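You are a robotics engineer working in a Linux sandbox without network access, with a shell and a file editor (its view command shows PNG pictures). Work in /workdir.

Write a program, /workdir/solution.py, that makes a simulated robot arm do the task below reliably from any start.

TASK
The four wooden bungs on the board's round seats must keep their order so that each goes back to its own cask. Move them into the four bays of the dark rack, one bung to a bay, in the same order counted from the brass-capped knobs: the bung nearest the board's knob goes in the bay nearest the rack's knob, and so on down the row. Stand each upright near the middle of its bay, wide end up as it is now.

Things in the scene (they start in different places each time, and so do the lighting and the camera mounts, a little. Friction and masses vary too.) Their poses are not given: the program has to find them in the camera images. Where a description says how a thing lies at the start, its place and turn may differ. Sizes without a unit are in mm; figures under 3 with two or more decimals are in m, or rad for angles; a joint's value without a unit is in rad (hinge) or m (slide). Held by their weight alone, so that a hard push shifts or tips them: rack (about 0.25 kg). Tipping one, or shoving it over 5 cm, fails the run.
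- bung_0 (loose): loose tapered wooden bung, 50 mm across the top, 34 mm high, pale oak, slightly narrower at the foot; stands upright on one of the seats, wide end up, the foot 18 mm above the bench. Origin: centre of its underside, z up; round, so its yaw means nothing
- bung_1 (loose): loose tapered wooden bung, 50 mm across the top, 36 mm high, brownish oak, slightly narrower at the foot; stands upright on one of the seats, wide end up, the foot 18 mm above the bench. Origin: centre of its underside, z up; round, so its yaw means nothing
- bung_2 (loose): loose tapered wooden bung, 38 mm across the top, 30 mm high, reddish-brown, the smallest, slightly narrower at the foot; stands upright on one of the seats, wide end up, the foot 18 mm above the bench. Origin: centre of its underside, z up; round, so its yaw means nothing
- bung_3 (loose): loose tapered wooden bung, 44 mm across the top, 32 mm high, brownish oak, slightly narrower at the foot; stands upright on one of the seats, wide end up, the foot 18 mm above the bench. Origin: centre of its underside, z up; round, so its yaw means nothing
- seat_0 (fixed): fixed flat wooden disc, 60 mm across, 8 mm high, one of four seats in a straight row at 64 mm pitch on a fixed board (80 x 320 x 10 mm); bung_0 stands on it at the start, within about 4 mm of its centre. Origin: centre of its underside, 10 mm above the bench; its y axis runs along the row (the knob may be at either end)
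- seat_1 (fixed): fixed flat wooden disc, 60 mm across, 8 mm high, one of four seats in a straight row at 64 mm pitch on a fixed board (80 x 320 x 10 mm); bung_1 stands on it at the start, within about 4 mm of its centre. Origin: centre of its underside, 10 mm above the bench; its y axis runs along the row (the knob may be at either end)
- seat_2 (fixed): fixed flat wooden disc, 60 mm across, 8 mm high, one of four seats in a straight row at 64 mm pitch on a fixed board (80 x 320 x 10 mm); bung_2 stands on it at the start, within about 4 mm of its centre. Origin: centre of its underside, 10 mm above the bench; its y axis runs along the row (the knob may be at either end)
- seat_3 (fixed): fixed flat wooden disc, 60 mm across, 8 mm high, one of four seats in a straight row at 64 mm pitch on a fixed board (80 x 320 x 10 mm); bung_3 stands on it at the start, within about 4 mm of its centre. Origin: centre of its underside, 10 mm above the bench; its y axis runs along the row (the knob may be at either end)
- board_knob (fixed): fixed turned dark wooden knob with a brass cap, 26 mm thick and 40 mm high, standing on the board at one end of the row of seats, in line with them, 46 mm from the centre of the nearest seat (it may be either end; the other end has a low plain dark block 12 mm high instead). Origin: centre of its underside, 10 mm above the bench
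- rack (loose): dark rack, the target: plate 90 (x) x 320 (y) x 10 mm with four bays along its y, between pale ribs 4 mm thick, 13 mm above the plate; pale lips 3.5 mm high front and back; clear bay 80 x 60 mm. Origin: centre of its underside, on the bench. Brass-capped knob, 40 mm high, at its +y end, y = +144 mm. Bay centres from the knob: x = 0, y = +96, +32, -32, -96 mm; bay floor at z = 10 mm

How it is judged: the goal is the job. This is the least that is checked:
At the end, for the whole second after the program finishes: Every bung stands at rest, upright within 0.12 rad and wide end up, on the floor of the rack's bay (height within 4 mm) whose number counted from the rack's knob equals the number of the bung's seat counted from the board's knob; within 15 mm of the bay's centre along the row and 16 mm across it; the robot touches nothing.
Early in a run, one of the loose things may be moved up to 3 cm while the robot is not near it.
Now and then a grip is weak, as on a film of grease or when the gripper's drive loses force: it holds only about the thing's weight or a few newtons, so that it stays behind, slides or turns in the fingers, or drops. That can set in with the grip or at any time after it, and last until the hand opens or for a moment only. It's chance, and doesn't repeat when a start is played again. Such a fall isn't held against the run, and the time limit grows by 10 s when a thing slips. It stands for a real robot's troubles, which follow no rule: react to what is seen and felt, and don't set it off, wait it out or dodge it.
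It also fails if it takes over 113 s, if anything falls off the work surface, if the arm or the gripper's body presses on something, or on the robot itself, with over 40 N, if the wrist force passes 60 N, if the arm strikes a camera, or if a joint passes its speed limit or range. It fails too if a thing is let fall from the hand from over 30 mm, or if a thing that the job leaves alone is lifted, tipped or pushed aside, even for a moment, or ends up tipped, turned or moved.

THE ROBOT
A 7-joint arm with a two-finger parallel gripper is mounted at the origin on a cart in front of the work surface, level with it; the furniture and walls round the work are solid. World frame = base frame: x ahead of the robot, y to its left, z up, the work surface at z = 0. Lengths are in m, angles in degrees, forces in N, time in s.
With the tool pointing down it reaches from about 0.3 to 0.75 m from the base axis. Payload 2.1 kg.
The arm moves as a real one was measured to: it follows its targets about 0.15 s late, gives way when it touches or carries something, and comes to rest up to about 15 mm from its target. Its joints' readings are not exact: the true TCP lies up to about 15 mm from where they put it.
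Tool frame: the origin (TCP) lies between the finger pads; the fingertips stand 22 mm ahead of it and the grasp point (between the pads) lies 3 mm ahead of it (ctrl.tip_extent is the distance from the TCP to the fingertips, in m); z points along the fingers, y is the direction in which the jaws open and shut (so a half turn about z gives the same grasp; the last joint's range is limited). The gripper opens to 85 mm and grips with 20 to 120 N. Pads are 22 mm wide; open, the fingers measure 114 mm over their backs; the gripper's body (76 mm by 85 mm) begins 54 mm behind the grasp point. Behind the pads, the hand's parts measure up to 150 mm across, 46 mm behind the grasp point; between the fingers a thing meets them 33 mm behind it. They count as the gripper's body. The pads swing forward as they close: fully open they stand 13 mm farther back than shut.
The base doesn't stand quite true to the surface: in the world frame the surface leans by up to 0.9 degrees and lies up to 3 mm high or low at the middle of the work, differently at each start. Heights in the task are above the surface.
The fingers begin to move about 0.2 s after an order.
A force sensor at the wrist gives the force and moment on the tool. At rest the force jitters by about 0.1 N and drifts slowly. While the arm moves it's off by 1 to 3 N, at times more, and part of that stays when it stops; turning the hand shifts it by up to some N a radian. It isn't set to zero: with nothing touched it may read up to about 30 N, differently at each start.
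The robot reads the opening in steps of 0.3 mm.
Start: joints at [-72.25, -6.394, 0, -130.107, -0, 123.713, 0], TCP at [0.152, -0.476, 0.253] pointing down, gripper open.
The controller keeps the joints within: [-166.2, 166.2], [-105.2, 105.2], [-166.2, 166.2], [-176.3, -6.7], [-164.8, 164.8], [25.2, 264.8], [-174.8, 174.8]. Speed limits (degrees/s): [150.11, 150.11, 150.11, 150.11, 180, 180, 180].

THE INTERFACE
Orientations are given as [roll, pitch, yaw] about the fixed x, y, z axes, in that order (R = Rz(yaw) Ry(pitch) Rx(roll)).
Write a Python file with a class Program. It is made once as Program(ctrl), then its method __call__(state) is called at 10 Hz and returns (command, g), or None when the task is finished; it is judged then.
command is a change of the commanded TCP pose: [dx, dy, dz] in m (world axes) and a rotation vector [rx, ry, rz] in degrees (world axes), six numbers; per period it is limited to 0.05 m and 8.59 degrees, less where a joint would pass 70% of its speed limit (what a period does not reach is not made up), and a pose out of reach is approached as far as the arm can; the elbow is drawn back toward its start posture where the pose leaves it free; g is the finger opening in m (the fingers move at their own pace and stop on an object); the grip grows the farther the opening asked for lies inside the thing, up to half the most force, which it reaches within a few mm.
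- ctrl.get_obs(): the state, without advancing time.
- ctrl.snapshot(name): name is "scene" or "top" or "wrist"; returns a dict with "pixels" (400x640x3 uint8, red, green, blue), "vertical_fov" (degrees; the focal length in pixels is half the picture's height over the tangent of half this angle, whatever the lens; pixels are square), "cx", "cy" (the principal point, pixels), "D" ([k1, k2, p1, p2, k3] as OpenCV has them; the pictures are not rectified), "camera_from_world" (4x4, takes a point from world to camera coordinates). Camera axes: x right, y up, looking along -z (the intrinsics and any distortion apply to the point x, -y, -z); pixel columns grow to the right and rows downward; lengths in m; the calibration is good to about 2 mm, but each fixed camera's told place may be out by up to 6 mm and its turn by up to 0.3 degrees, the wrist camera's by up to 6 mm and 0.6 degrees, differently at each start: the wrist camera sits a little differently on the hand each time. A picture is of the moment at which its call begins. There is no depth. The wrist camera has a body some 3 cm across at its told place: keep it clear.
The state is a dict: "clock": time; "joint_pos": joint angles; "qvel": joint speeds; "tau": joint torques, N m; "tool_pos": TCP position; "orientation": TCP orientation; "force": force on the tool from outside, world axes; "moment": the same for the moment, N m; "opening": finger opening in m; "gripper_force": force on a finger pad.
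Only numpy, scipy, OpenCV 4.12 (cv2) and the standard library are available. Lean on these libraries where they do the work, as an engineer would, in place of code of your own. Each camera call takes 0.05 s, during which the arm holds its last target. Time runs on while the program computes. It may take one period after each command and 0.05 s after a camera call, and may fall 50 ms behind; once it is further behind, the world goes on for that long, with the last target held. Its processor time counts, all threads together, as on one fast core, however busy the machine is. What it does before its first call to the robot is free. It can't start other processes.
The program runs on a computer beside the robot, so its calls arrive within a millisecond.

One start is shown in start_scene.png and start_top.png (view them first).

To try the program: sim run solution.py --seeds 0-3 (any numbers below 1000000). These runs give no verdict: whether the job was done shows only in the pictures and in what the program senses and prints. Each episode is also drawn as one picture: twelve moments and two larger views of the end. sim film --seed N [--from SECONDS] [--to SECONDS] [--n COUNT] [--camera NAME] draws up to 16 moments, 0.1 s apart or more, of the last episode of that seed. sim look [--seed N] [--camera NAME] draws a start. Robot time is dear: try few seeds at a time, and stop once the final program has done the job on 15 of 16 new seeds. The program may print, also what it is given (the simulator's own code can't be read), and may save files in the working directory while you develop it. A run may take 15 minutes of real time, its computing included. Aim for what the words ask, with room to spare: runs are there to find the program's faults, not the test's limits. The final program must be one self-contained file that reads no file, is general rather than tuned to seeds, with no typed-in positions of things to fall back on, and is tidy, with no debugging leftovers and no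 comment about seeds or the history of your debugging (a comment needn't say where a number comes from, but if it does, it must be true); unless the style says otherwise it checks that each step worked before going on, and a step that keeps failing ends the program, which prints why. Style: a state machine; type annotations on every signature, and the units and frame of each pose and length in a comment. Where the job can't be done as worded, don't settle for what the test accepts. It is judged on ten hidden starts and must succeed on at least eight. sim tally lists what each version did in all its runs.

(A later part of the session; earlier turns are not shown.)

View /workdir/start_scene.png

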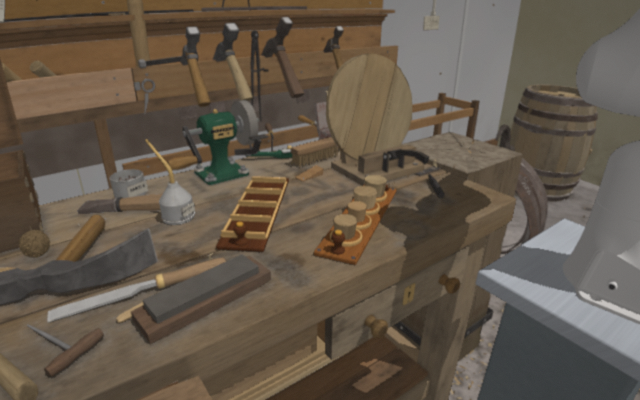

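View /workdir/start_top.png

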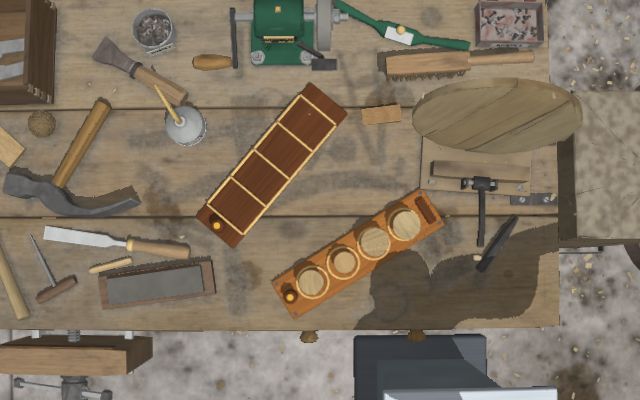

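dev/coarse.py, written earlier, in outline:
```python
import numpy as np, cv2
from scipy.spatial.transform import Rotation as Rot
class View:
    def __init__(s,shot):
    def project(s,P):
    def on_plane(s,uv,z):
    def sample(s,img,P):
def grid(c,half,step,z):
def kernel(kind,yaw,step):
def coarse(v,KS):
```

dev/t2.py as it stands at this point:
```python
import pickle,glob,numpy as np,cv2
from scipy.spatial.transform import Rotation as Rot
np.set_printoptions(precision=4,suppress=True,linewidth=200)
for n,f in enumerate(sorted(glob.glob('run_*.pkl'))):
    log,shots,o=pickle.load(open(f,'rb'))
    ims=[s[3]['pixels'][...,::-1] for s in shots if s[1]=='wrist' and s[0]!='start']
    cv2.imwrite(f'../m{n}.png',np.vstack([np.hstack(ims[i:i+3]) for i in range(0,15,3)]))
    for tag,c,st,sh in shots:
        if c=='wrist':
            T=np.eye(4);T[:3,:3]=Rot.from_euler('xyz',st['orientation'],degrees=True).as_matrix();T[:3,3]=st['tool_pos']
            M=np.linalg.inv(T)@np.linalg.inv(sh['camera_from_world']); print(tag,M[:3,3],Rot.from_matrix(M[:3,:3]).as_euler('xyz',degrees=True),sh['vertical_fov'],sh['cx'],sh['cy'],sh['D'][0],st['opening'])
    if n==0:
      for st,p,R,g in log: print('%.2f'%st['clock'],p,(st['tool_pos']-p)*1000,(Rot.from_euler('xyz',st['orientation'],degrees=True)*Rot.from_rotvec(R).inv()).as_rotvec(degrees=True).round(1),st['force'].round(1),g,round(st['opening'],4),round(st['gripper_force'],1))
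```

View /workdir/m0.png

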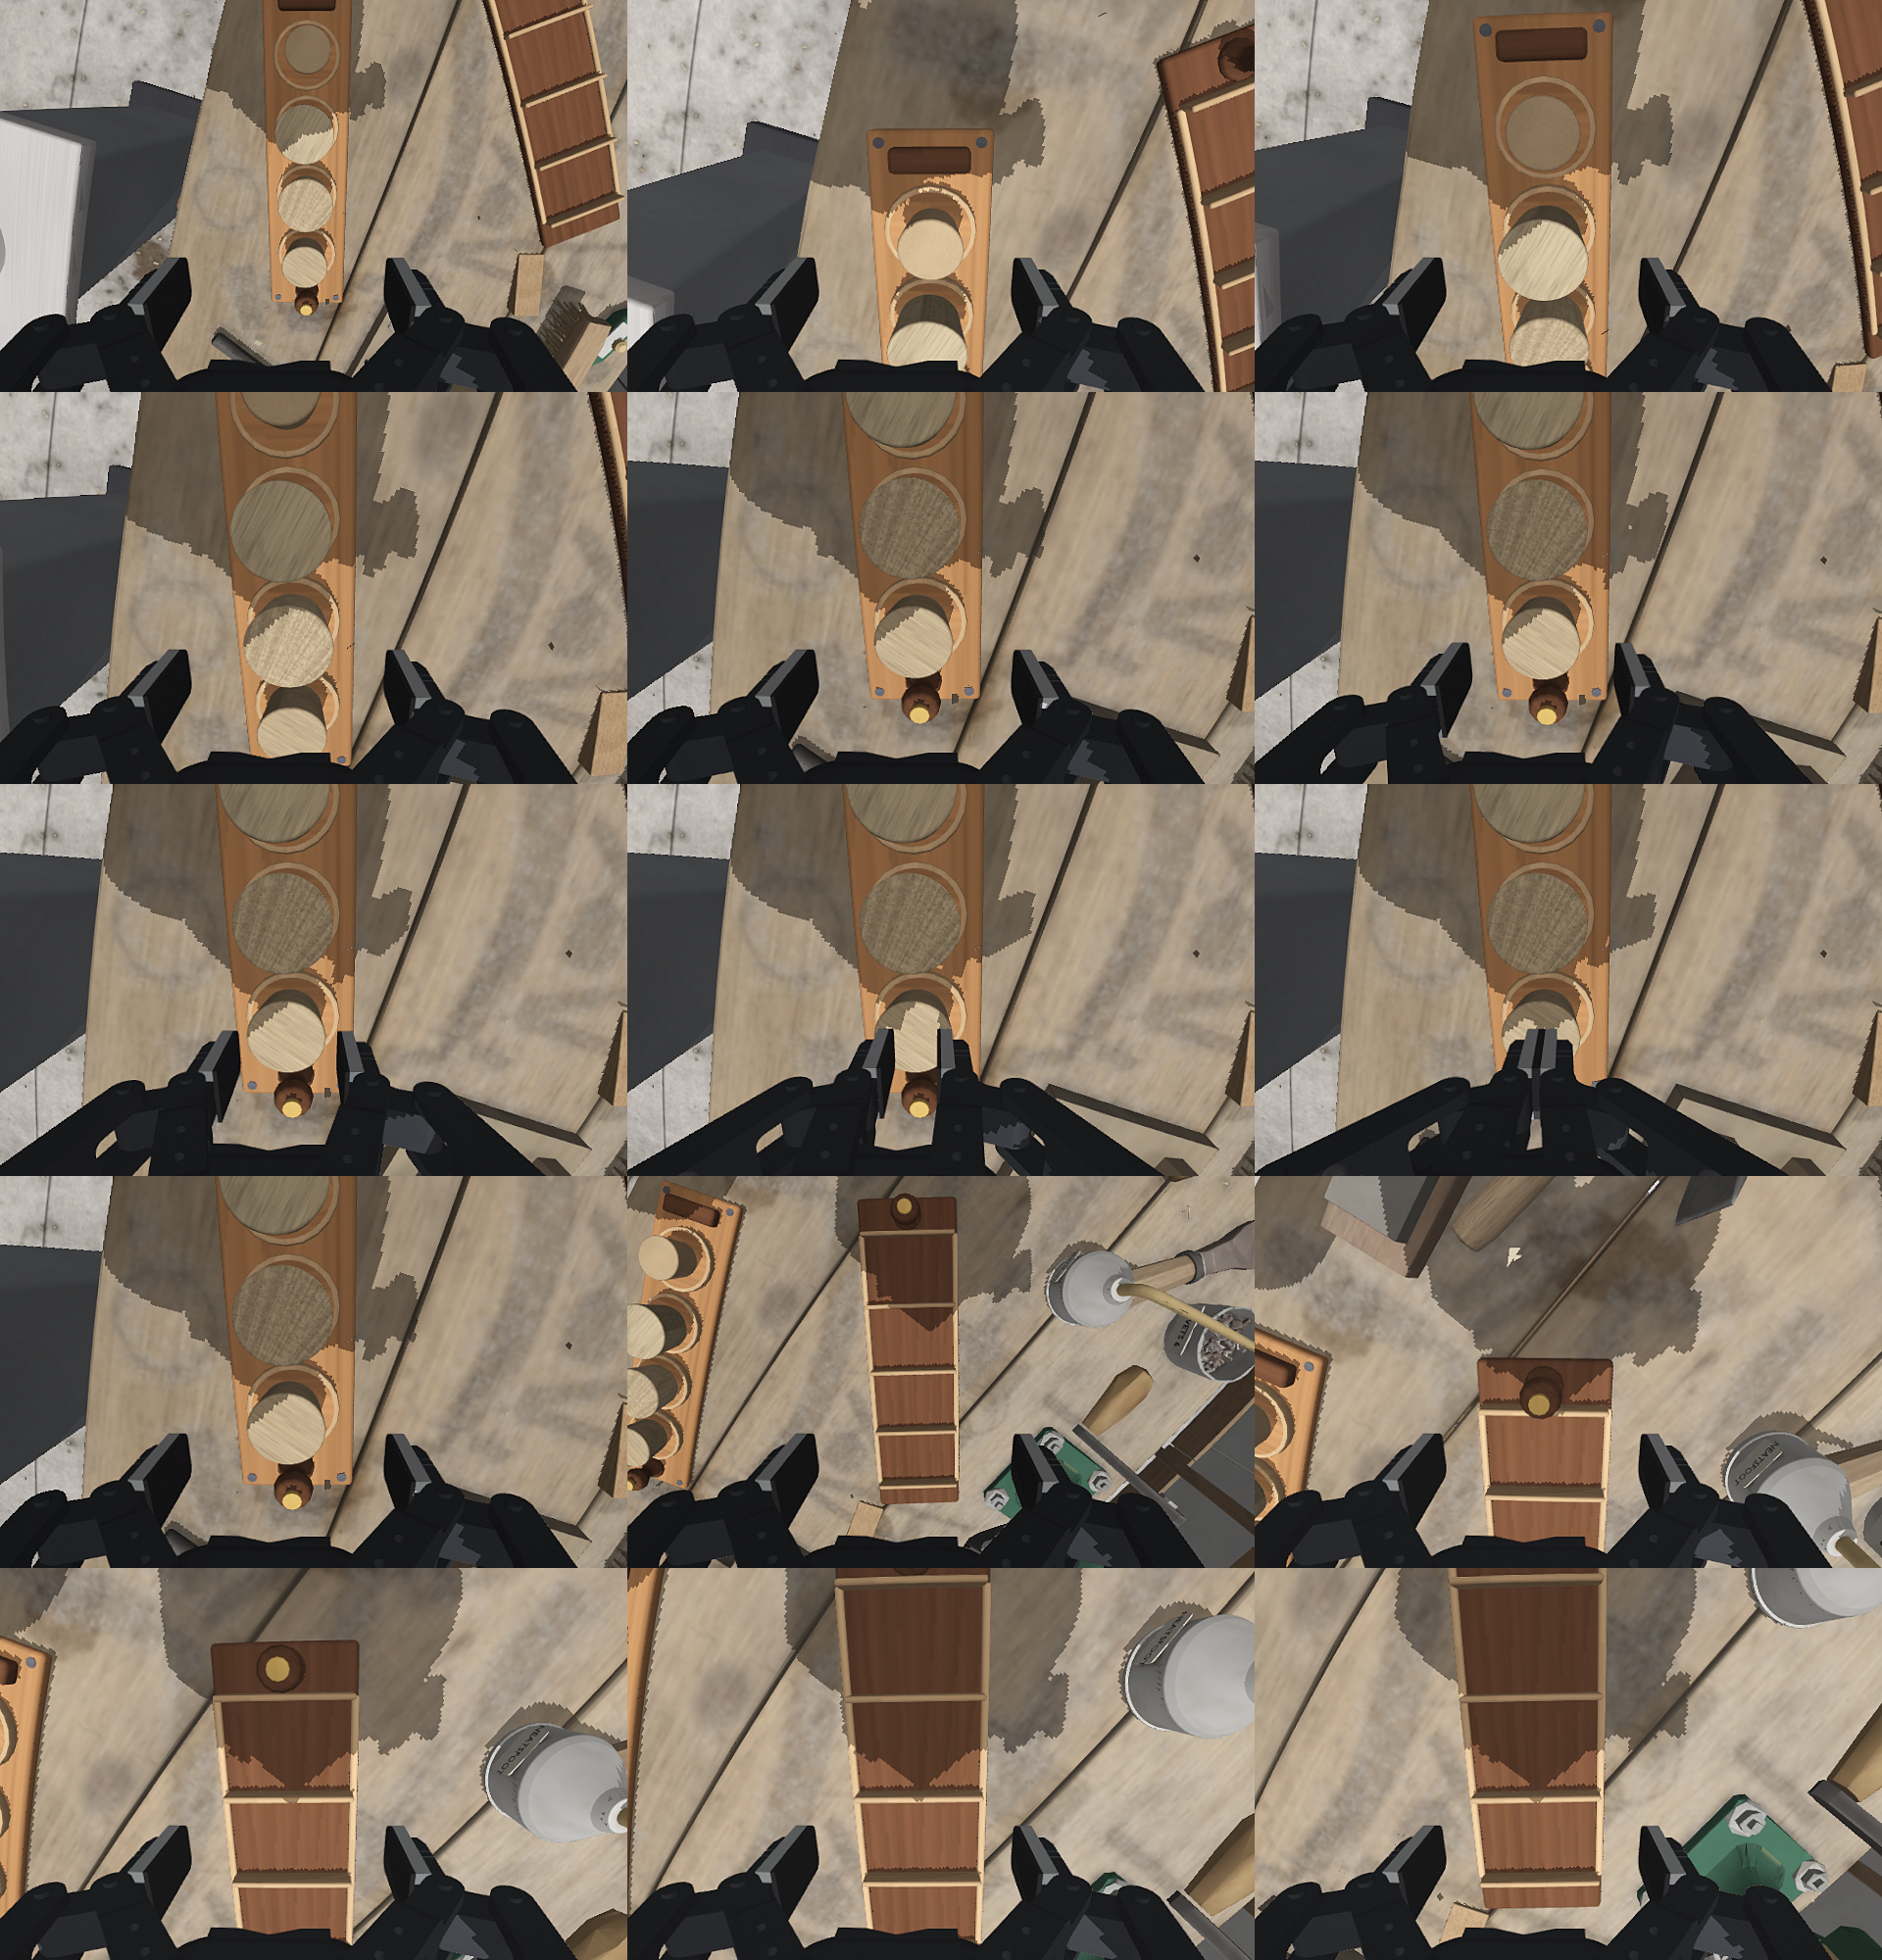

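```bash
cd /workdir/dev; cat > t3.py <<'E'
import pickle,glob,numpy as np,cv2
from coarse import *
np.set_printoptions(precision=4,suppress=True,linewidth=200)
rows=[];fr=[]
for n,f in enumerate(sorted(glob.glob('run_*.pkl'))):
    log,shots,o=pickle.load(open(f,'rb'))
    W=[s for s in shots if s[1]=='wrist']
    for i in (3,4,13):
        im=W[i][3]['pixels'][:,160:480]; l=np.log(cv2.GaussianBlur(im.astype(np.float32),(0,0),.7)+4)
        g=lambda a,lo,hi:cv2.cvtColor(np.clip((a-lo)/(hi-lo)*255,0,255).astype(np.uint8),cv2.COLOR_GRAY2BGR)
        rows.append(np.hstack([im[...,::-1],g(l[...,0]-l[...,1],0,.6),g(l[...,0]-l[...,2],0.1,1.1)]))
    for i in (0,1,7):
        im=W[i][3]['pixels'][240:350,130:450,::-1]; fr.append(cv2.resize((255*(im/255)**.6).astype(np.uint8),None,fx=3,fy=3,interpolation=cv2.INTER_NEAREST))
cv2.imwrite('../m.png',np.hstack([np.vstack(rows[:3]),np.vstack(rows[3:])]))
cv2.imwrite('../m2.png',np.hstack([np.vstack(fr[:3]),np.vstack(fr[3:])]))
E
python3 t3.py
```

View /workdir/m.png

View /workdir/m2.png

View /workdir/pics/film_3_21.png

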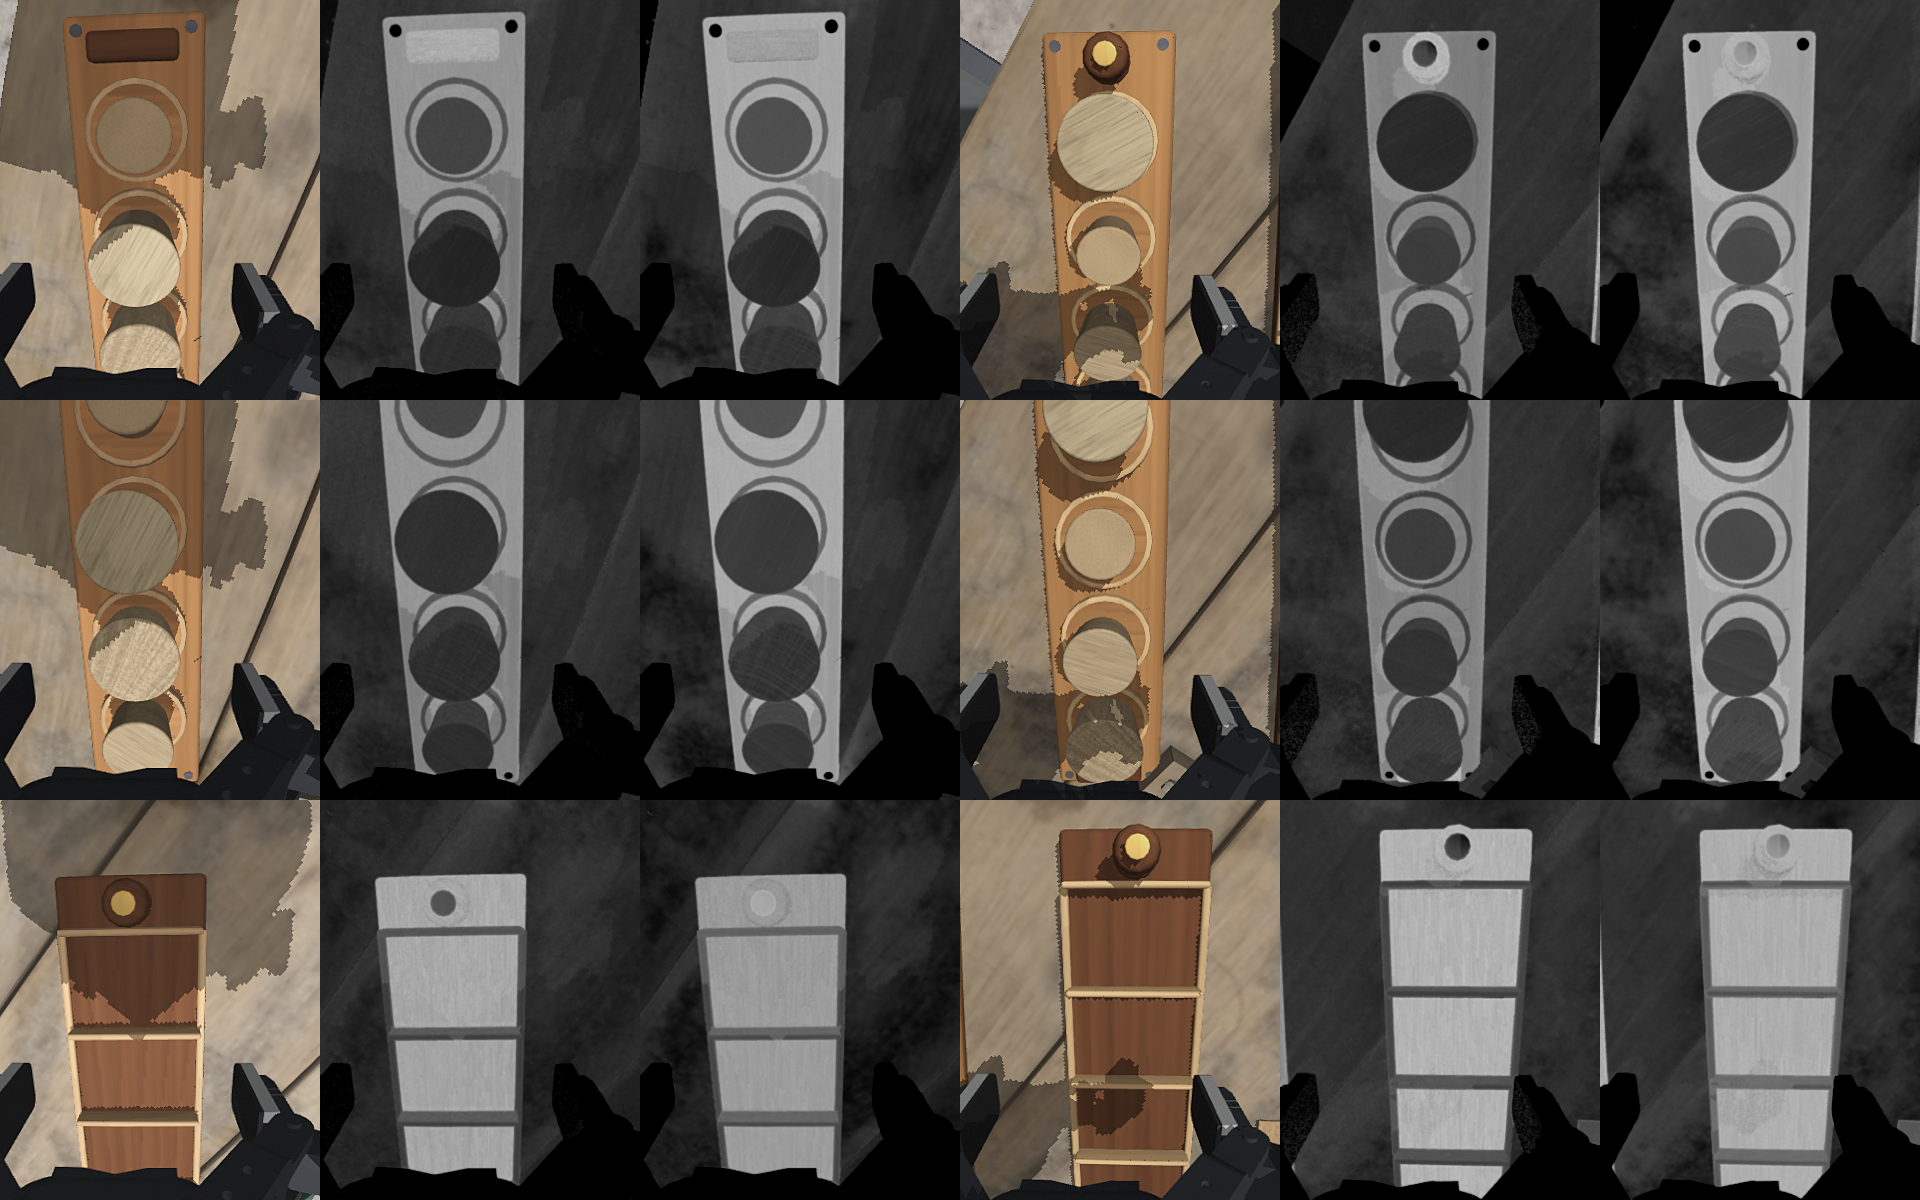

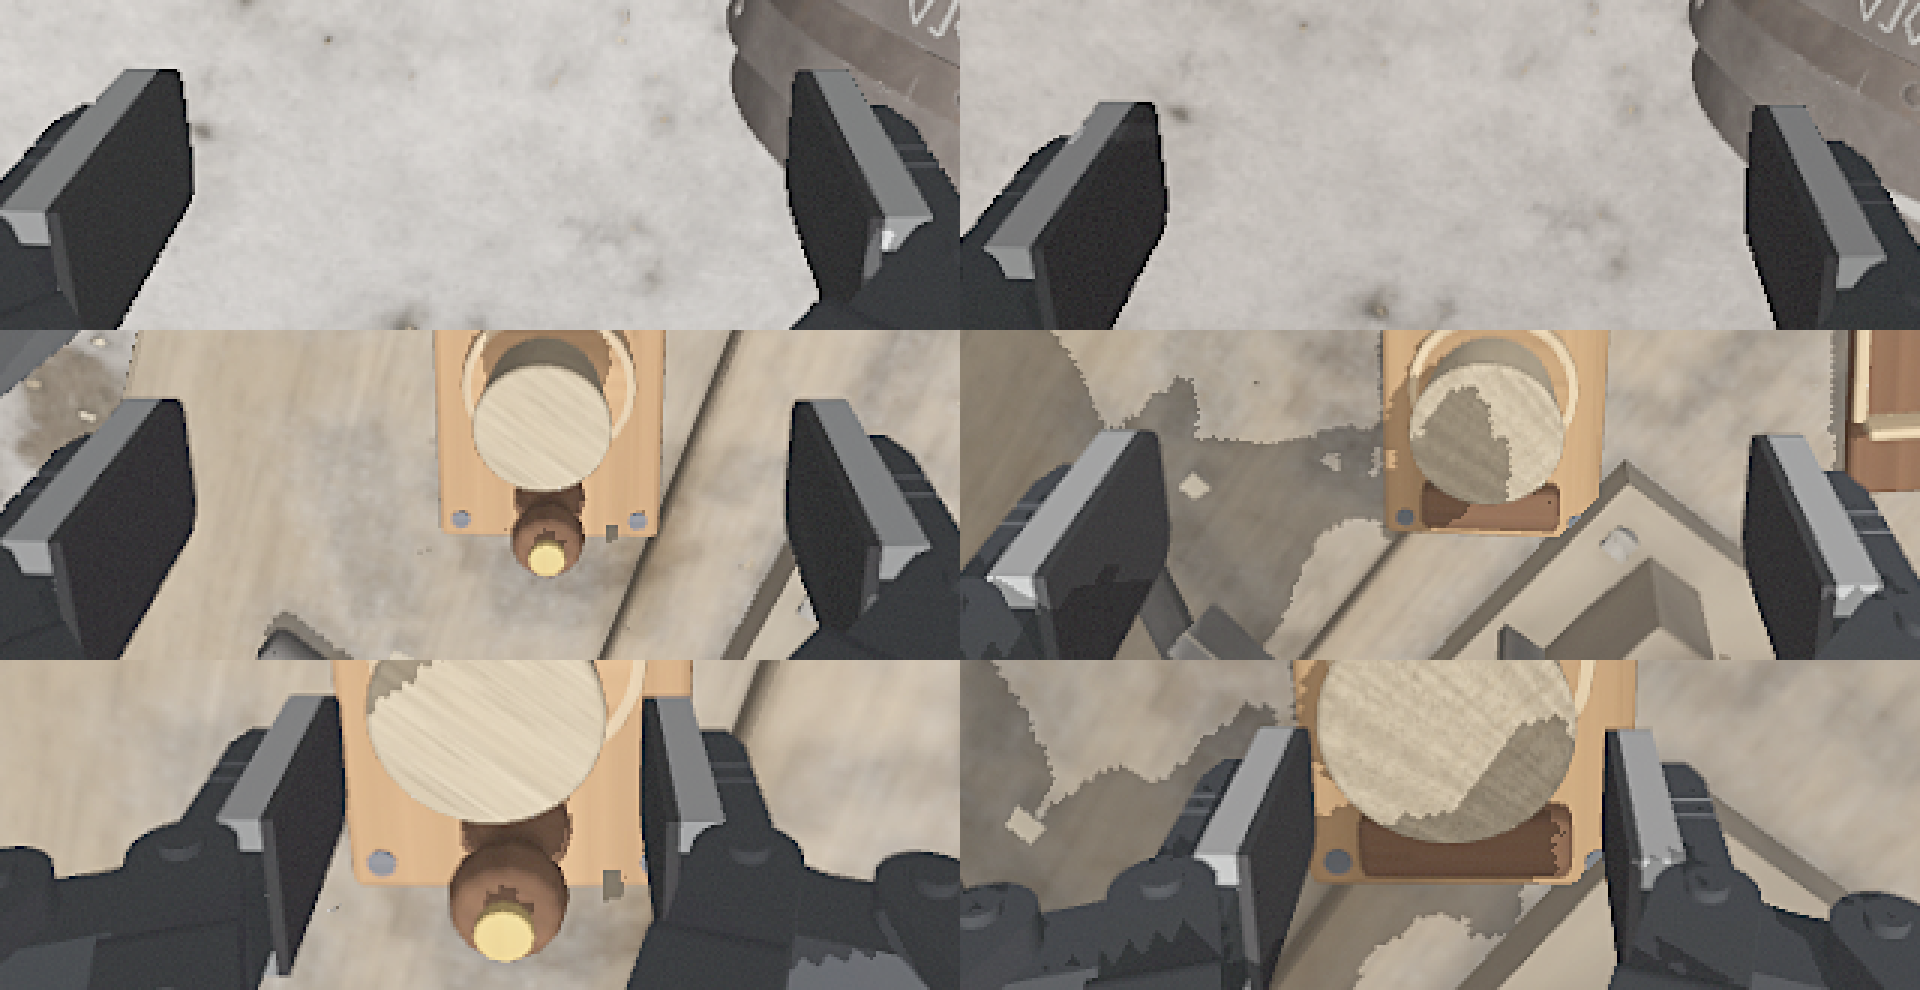

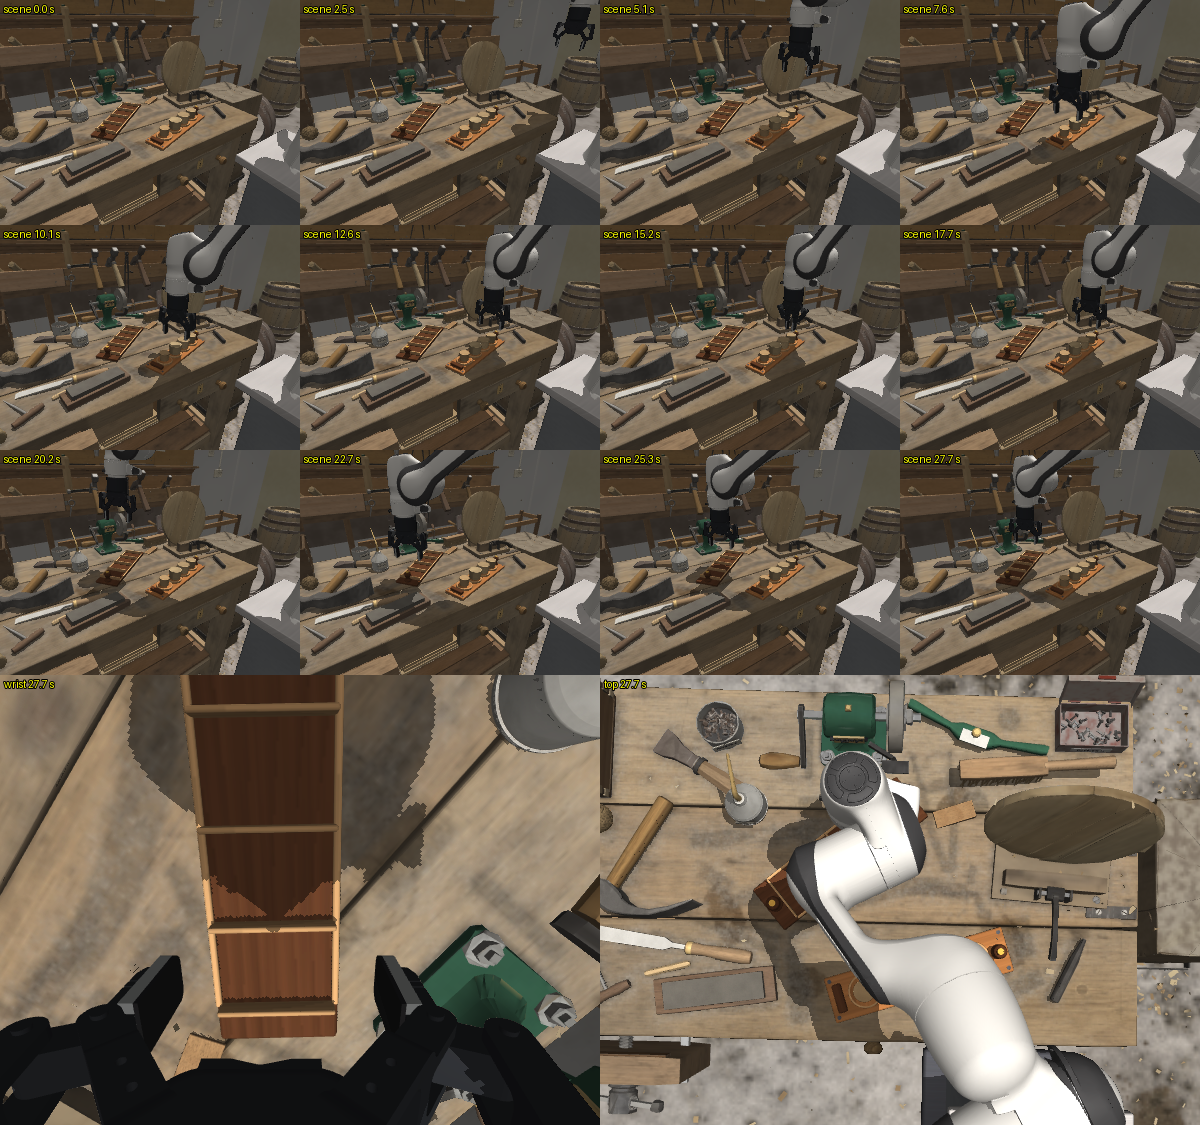

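```bash
cd /workdir/dev; cat > vis.py <<'E'
from __future__ import annotations
from dataclasses import dataclass
from functools import cached_property, lru_cache
from typing import Any, Callable
import cv2, numpy as np
from scipy.optimize import least_squares
from scipy.spatial.transform import Rotation
Array=np.ndarray
UP=np.array([0,0,1.])
ROW_Y=np.array([.096,.032,-.032,-.096])
@dataclass(frozen=True)
class Pose:
    pos: Array
    rot: Rotation
    def apply(self,local): return self.rot.apply(local)+self.pos
    def local(self,world): return self.rot.inv().apply(world-self.pos)
    def nudged(self,step): return Pose(self.pos+step[:3],Rotation.from_rotvec(step[3:])*self.rot)
    @property
    def yaw(self):
        x=self.rot.apply([1,0,0]); return float(np.arctan2(x[1],x[0]))
def level(pos,yaw=0.): return Pose(np.array(pos,float),Rotation.from_rotvec([0,0,yaw]))
class View:
    def __init__(self,shot,shift=np.zeros(3)):
        self.rgb=shot['pixels']; f=self.rgb.shape[0]/2/np.tan(np.radians(shot['vertical_fov'])/2)
        self.K=np.array([[f,0,shot['cx']],[0,f,shot['cy']],[0,0,1]]); self.D=np.asarray(shot['D'],float)
        T=np.diag([1,-1,-1,1.])@shot['camera_from_world']; self.R=T[:3,:3]; self.t=T[:3,3]+shift; self.eye=-self.R.T@self.t
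        self.log=np.log(cv2.GaussianBlur(self.rgb.astype(np.float32),(0,0),.7)+4)
        self.red=self.log[...,0]-self.log[...,1]
        self.clear=1-cv2.dilate((self.log[...,0]-self.log[...,2]<.1).astype(np.float32),np.ones((3,3)))
    def project(self,P):
        q=P@self.R.T+self.t; x=q[...,:2]/np.maximum(q[...,2:],1e-3); r2=np.minimum((x*x).sum(-1,keepdims=True),2)
        return x*(1+self.D[0]*r2)*self.K[0,0]+self.K[:2,2]
def sample(img,uv):
    return cv2.remap(img,uv.astype(np.float32),None,cv2.INTER_LINEAR,borderMode=cv2.BORDER_CONSTANT)
# edges: (n,3,3): point, tangent, direction to the side where the feature is higher
def line(a,b,side,step=.004):
    a,b=np.array(a,float),np.array(b,float); L=np.linalg.norm(b-a); P=np.linspace(a,b,max(2,int(L/step)))
    return np.stack([P,np.tile((b-a)/L,(len(P),1)),np.tile(side,(len(P),1))],1)
def circle(c,r,sign=1,n=48):
    a=np.arange(n)*2*np.pi/n; N=np.c_[np.cos(a),np.sin(a),0*a]
    return np.stack([c+r*N,np.cross(UP,N),sign*N],1)
def wall(eye,a,b,out,low,high,sign):
    out=np.r_[out,0.]; z=low if (eye[:2]-a)@out[:2]>0 else high
    return line([*a,z],[*b,z],sign*out)
def rack_edges(eye):
    E=[]
    for s in(-1,1):
        for y in (-.128,-.064,0,.064,.128): E.append(wall(eye,(-.036,y+s*.002),(.036,y+s*.002),(0,s),.010,.0225,1))
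        for y in ROW_Y: E.append(wall(eye,(s*.04,y-.024),(s*.04,y+.024),(-s,0),.010,.0135,1))
        E.append(wall(eye,(-.04,s*.16),(.04,s*.16),(0,s),0.001,.009,-1))
        for e in(-1,1): E.append(wall(eye,(s*.045,e*.136),(s*.045,e*.156),(s,0),0.001,.009,-1))
    return np.vstack(E)
def board_edges(eye):
    E=[]
    for s in(-1,1):
        E.append(wall(eye,(-.035,s*.16),(.035,s*.16),(0,s),0.001,.009,-1))
        E.append(wall(eye,(s*.04,-.155),(s*.04,.155),(s,0),0.001,.009,-1))
    for y in ROW_Y: E+= [circle([0,y,.018],.030,1,32),circle([0,y,.018],RI,-1,32)]
    return np.vstack(E)
RI=.027
def bung_edges(eye,top,foot,h):
    T=circle([0,0,h],top); F=circle([0,0,0],foot); N=T[:,2]-UP*(top-foot)/h
    side=((eye-T[:,0])*N).sum(1)>0
    return np.vstack([T[side!=(eye[2]>h)],F[side!=(eye[2]<0)]])
def finger_edges(eye):
    E=[]
    for s in(-1,1):
        y=s*.0427
        E+=[line((-.011,y+s*.001,TZ),(-.011,y+s*.006,TZ),(0,0,1),.0006),line((-.007,y,TZ),(.007,y,TZ),(0,-s,0),.0015),line((.011,y,TZ-.005),(.011,y,TZ-.025),(1,0,0),.002)]
    return np.vstack(E)
TZ=.009
def to_image(view,pose,E):
    P=pose.apply(E[:,0]); uv=view.project(P); t=view.project(P+1e-4*pose.rot.apply(E[:,1]))-uv
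    n=t[:,::-1]*[1,-1]/np.linalg.norm(t,axis=1,keepdims=True)
    return uv,n*np.sign((n*(view.project(P+1e-4*pose.rot.apply(E[:,2]))-uv)).sum(1,keepdims=True))
def fit(view,feat,mask,edges,guess,sigma,reaches,contrast,dbg=None):
    step=np.zeros(6); sigma=np.array(sigma)
    for reach in reaches:
        pose=guess.nudged(step); E=edges(pose.local(view.eye)); uv,n=to_image(view,pose,E)
        off=np.arange(-reach-1.5,reach+1.6,.5); probes=uv[:,None]+n[:,None]*off[:,None]
        prof=sample(feat,probes); ok=sample(mask,probes)>.99
        rise=(prof[:,6:]-prof[:,:-6])*(ok[:,6:]&ok[:,:-6]); off=off[3:-3]
        seen=ok[:,len(off)//2:len(off)//2+7].all(1)
        k=np.argmax(rise*(1-.5*(off/reach)**2),1); near=abs(off-off[k,None])<=1.5
        w=np.maximum(rise,0)**3*near; d=(w*off).sum(1)/(w.sum(1)+1e-12)
        hit=seen&(rise[np.arange(len(k)),k]>contrast)
        if hit.sum()<8: return guess,0,0
        tgt=(uv+n*d[:,None])[hit]; P=E[hit,0]; nn=n[hit]; sc=max(.6,reach/5)
        def res(x):
            e=((view.project(guess.nudged(x*sigma).apply(P))-tgt)*nn).sum(1)
            return np.r_[np.sign(e)*sc*np.sqrt(np.log1p((e/sc)**2)),x]
        r=least_squares(res,step/sigma,method='lm',max_nfev=60,ftol=1e-3); step=r.x*sigma
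    good=hit&(abs(d)<1.3)
    if dbg is not None:
        for p,g,s in zip(uv,good,seen):
            if s: cv2.circle(dbg,tuple(((p+.5)*2-.5).round().astype(int)),1,(0,255,0) if g else (255,0,255),-1)
    return guess.nudged(step),good.sum(),seen.sum(),np.sqrt(np.mean(d[good]**2))
def tool(st): return Pose(st['tool_pos'],Rotation.from_euler('xyz',st['orientation'],degrees=True))
E
cat > t4.py <<'E'
import pickle,glob,time
from vis import *
import vis
np.set_printoptions(precision=1,suppress=True,linewidth=200)
ims=[]
for n,f in enumerate(sorted(glob.glob('run_*.pkl'))):
    log,shots,o=pickle.load(open(f,'rb'))
    W=[s for s in shots if s[1]=='wrist']
    v=View(W[0][3]); T=tool(W[0][2]); dbg=cv2.resize(v.rgb[...,::-1],None,fx=2,fy=2)
    g=v.log[...,1].copy()
    r=fit(v,g,np.ones_like(g),finger_edges,T,[.006]*3+[1e-5]*3,(22,12,5,3,3),.15,dbg); print('fingers',T.local(r[0].pos)*1000,r[1:])
    shift=v.R@(r[0].pos-T.pos); ims.append(dbg[:,320:960])
    P={k:level([*o[k][0],0],o[k][1]) for k in o}
    for i,(tag,c,st,sh) in enumerate(W):
        if tag in('g','start'): continue
        k=tag.replace('hi',''); v=View(sh,shift); dbg=cv2.resize(v.rgb[...,::-1],None,fx=2,fy=2); t=time.process_time()
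        r=fit(v,v.red,v.clear,rack_edges if k=='rack' else board_edges,level(P[k].pos,P[k].yaw),[.01]*3+[.015,.015,.05],(22,14,8,4,3) if 'hi' in tag else (10,5,3,3),.08,dbg); P[k]=r[0]
        print(tag,r[0].pos*1000,r[0].rot.as_euler('zyx',degrees=True),r[1:],'%.3f'%(time.process_time()-t))
        if i in(1,3,11,12,14): ims.append(dbg[:,320:960])
for n in (0,1): cv2.imwrite(f'../m{n}.png',np.vstack([np.hstack(ims[6*n:6*n+3]),np.hstack(ims[6*n+3:6*n+6])]))
E
python3 t4.py
```

View /workdir/m0.png

```text
fingers [-0.7  0.7 -2.1] (np.int64(31), np.int64(54), np.float64(0.48603138565486426))
boardhi [387.3 208.1   3.5] [-161.6   -0.7   -1.2] (np.int64(328), np.int64(421), np.float64(0.45392386582247873)) 0.022
board [388.5 214.1   3.7] [-161.3   -0.2   -0.6] (np.int64(174), np.int64(250), np.float64(0.4915308147407199)) 0.015
board [386.6 213.4   3. ] [-161.3   -0.5   -0.7] (np.int64(251), np.int64(348), np.float64(0.4126475701105053)) 0.014
board [384.9 212.3   2.5] [-161.3   -0.9   -0.7] (np.int64(226), np.int64(352), np.float64(0.45683346855941337)) 0.014
board [383.  211.2   1.6] [-161.3   -1.    -0.8] (np.int64(179), np.int64(278), np.float64(0.39990373990551825)) 0.014
rackhi [557.9 395.7   2.4] [40.4 -0.8 -1. ] (np.int64(215), np.int64(260), np.float64(0.11592810190161697)) 0.019
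rack [556.5 401.8   5.9] [40.7 -0.6 -0.6] (np.int64(107), np.int64(202), np.float64(0.2255081400217858)) 0.013
rack [555.6 399.9   4. ] [40.7 -0.6 -1. ] (np.int64(174), np.int64(235), np.float64(0.21172607612412658)) 0.014
rack [554.5 398.3   2.1] [40.7 -0.7 -1.2] (np.int64(216), np.int64(243), np.float64(0.23078685141892066)) 0.013
rack [553.1 396.9   0.5] [40.7 -0.6 -1.2] (np.int64(156), np.int64(183), np.float64(0.23431632224634277)) 0.013
fingers [ 5.3 -0.1 -0.5] (np.int64(39), np.int64(54), np.float64(0.5722600633144449))
boardhi [408.1 164.4  -2.7] [34.4 -0.7 -0.4] (np.int64(333), np.int64(421), np.float64(0.4640122428027265)) 0.022
board [408.9 171.1  -1.7] [34.7 -0.6  0.1] (np.int64(180), np.int64(271), np.float64(0.44705963022630196)) 0.016
board [407.6 170.2  -2.2] [34.8 -1.   0.3] (np.int64(241), np.int64(370), np.float64(0.4348173020949818)) 0.016
board [406.4 168.9  -3.5] [34.8 -1.2 -0.2] (np.int64(276), np.int64(375), np.float64(0.4544452687152829)) 0.015
board [405.2 167.4  -4.7] [34.8 -1.1 -0.3] (np.int64(216), np.int64(288), np.float64(0.4796933790440093)) 0.014
rackhi [531.1 275.1   1.3] [39.5 -0.9 -0.2] (np.int64(306), np.int64(306), np.float64(0.2563940728879824)) 0.019
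rack [530.7 280.7   3.5] [39.7 -1.5 -0.3] (np.int64(178), np.int64(189), np.float64(0.2386011020272342)) 0.015
rack [529.5 279.8   2.4] [39.7 -1.4 -0.2] (np.int64(242), np.int64(251), np.float64(0.2852389881605615)) 0.015
rack [528.2 278.6   1.5] [39.8 -1.1 -0.1] (np.int64(245), np.int64(247), np.float64(0.2109396510905637)) 0.015
rack [527.  277.3   0.6] [39.7 -0.6 -0. ] (np.int64(198), np.int64(200), np.float64(0.2995083105232272)) 0.014
```

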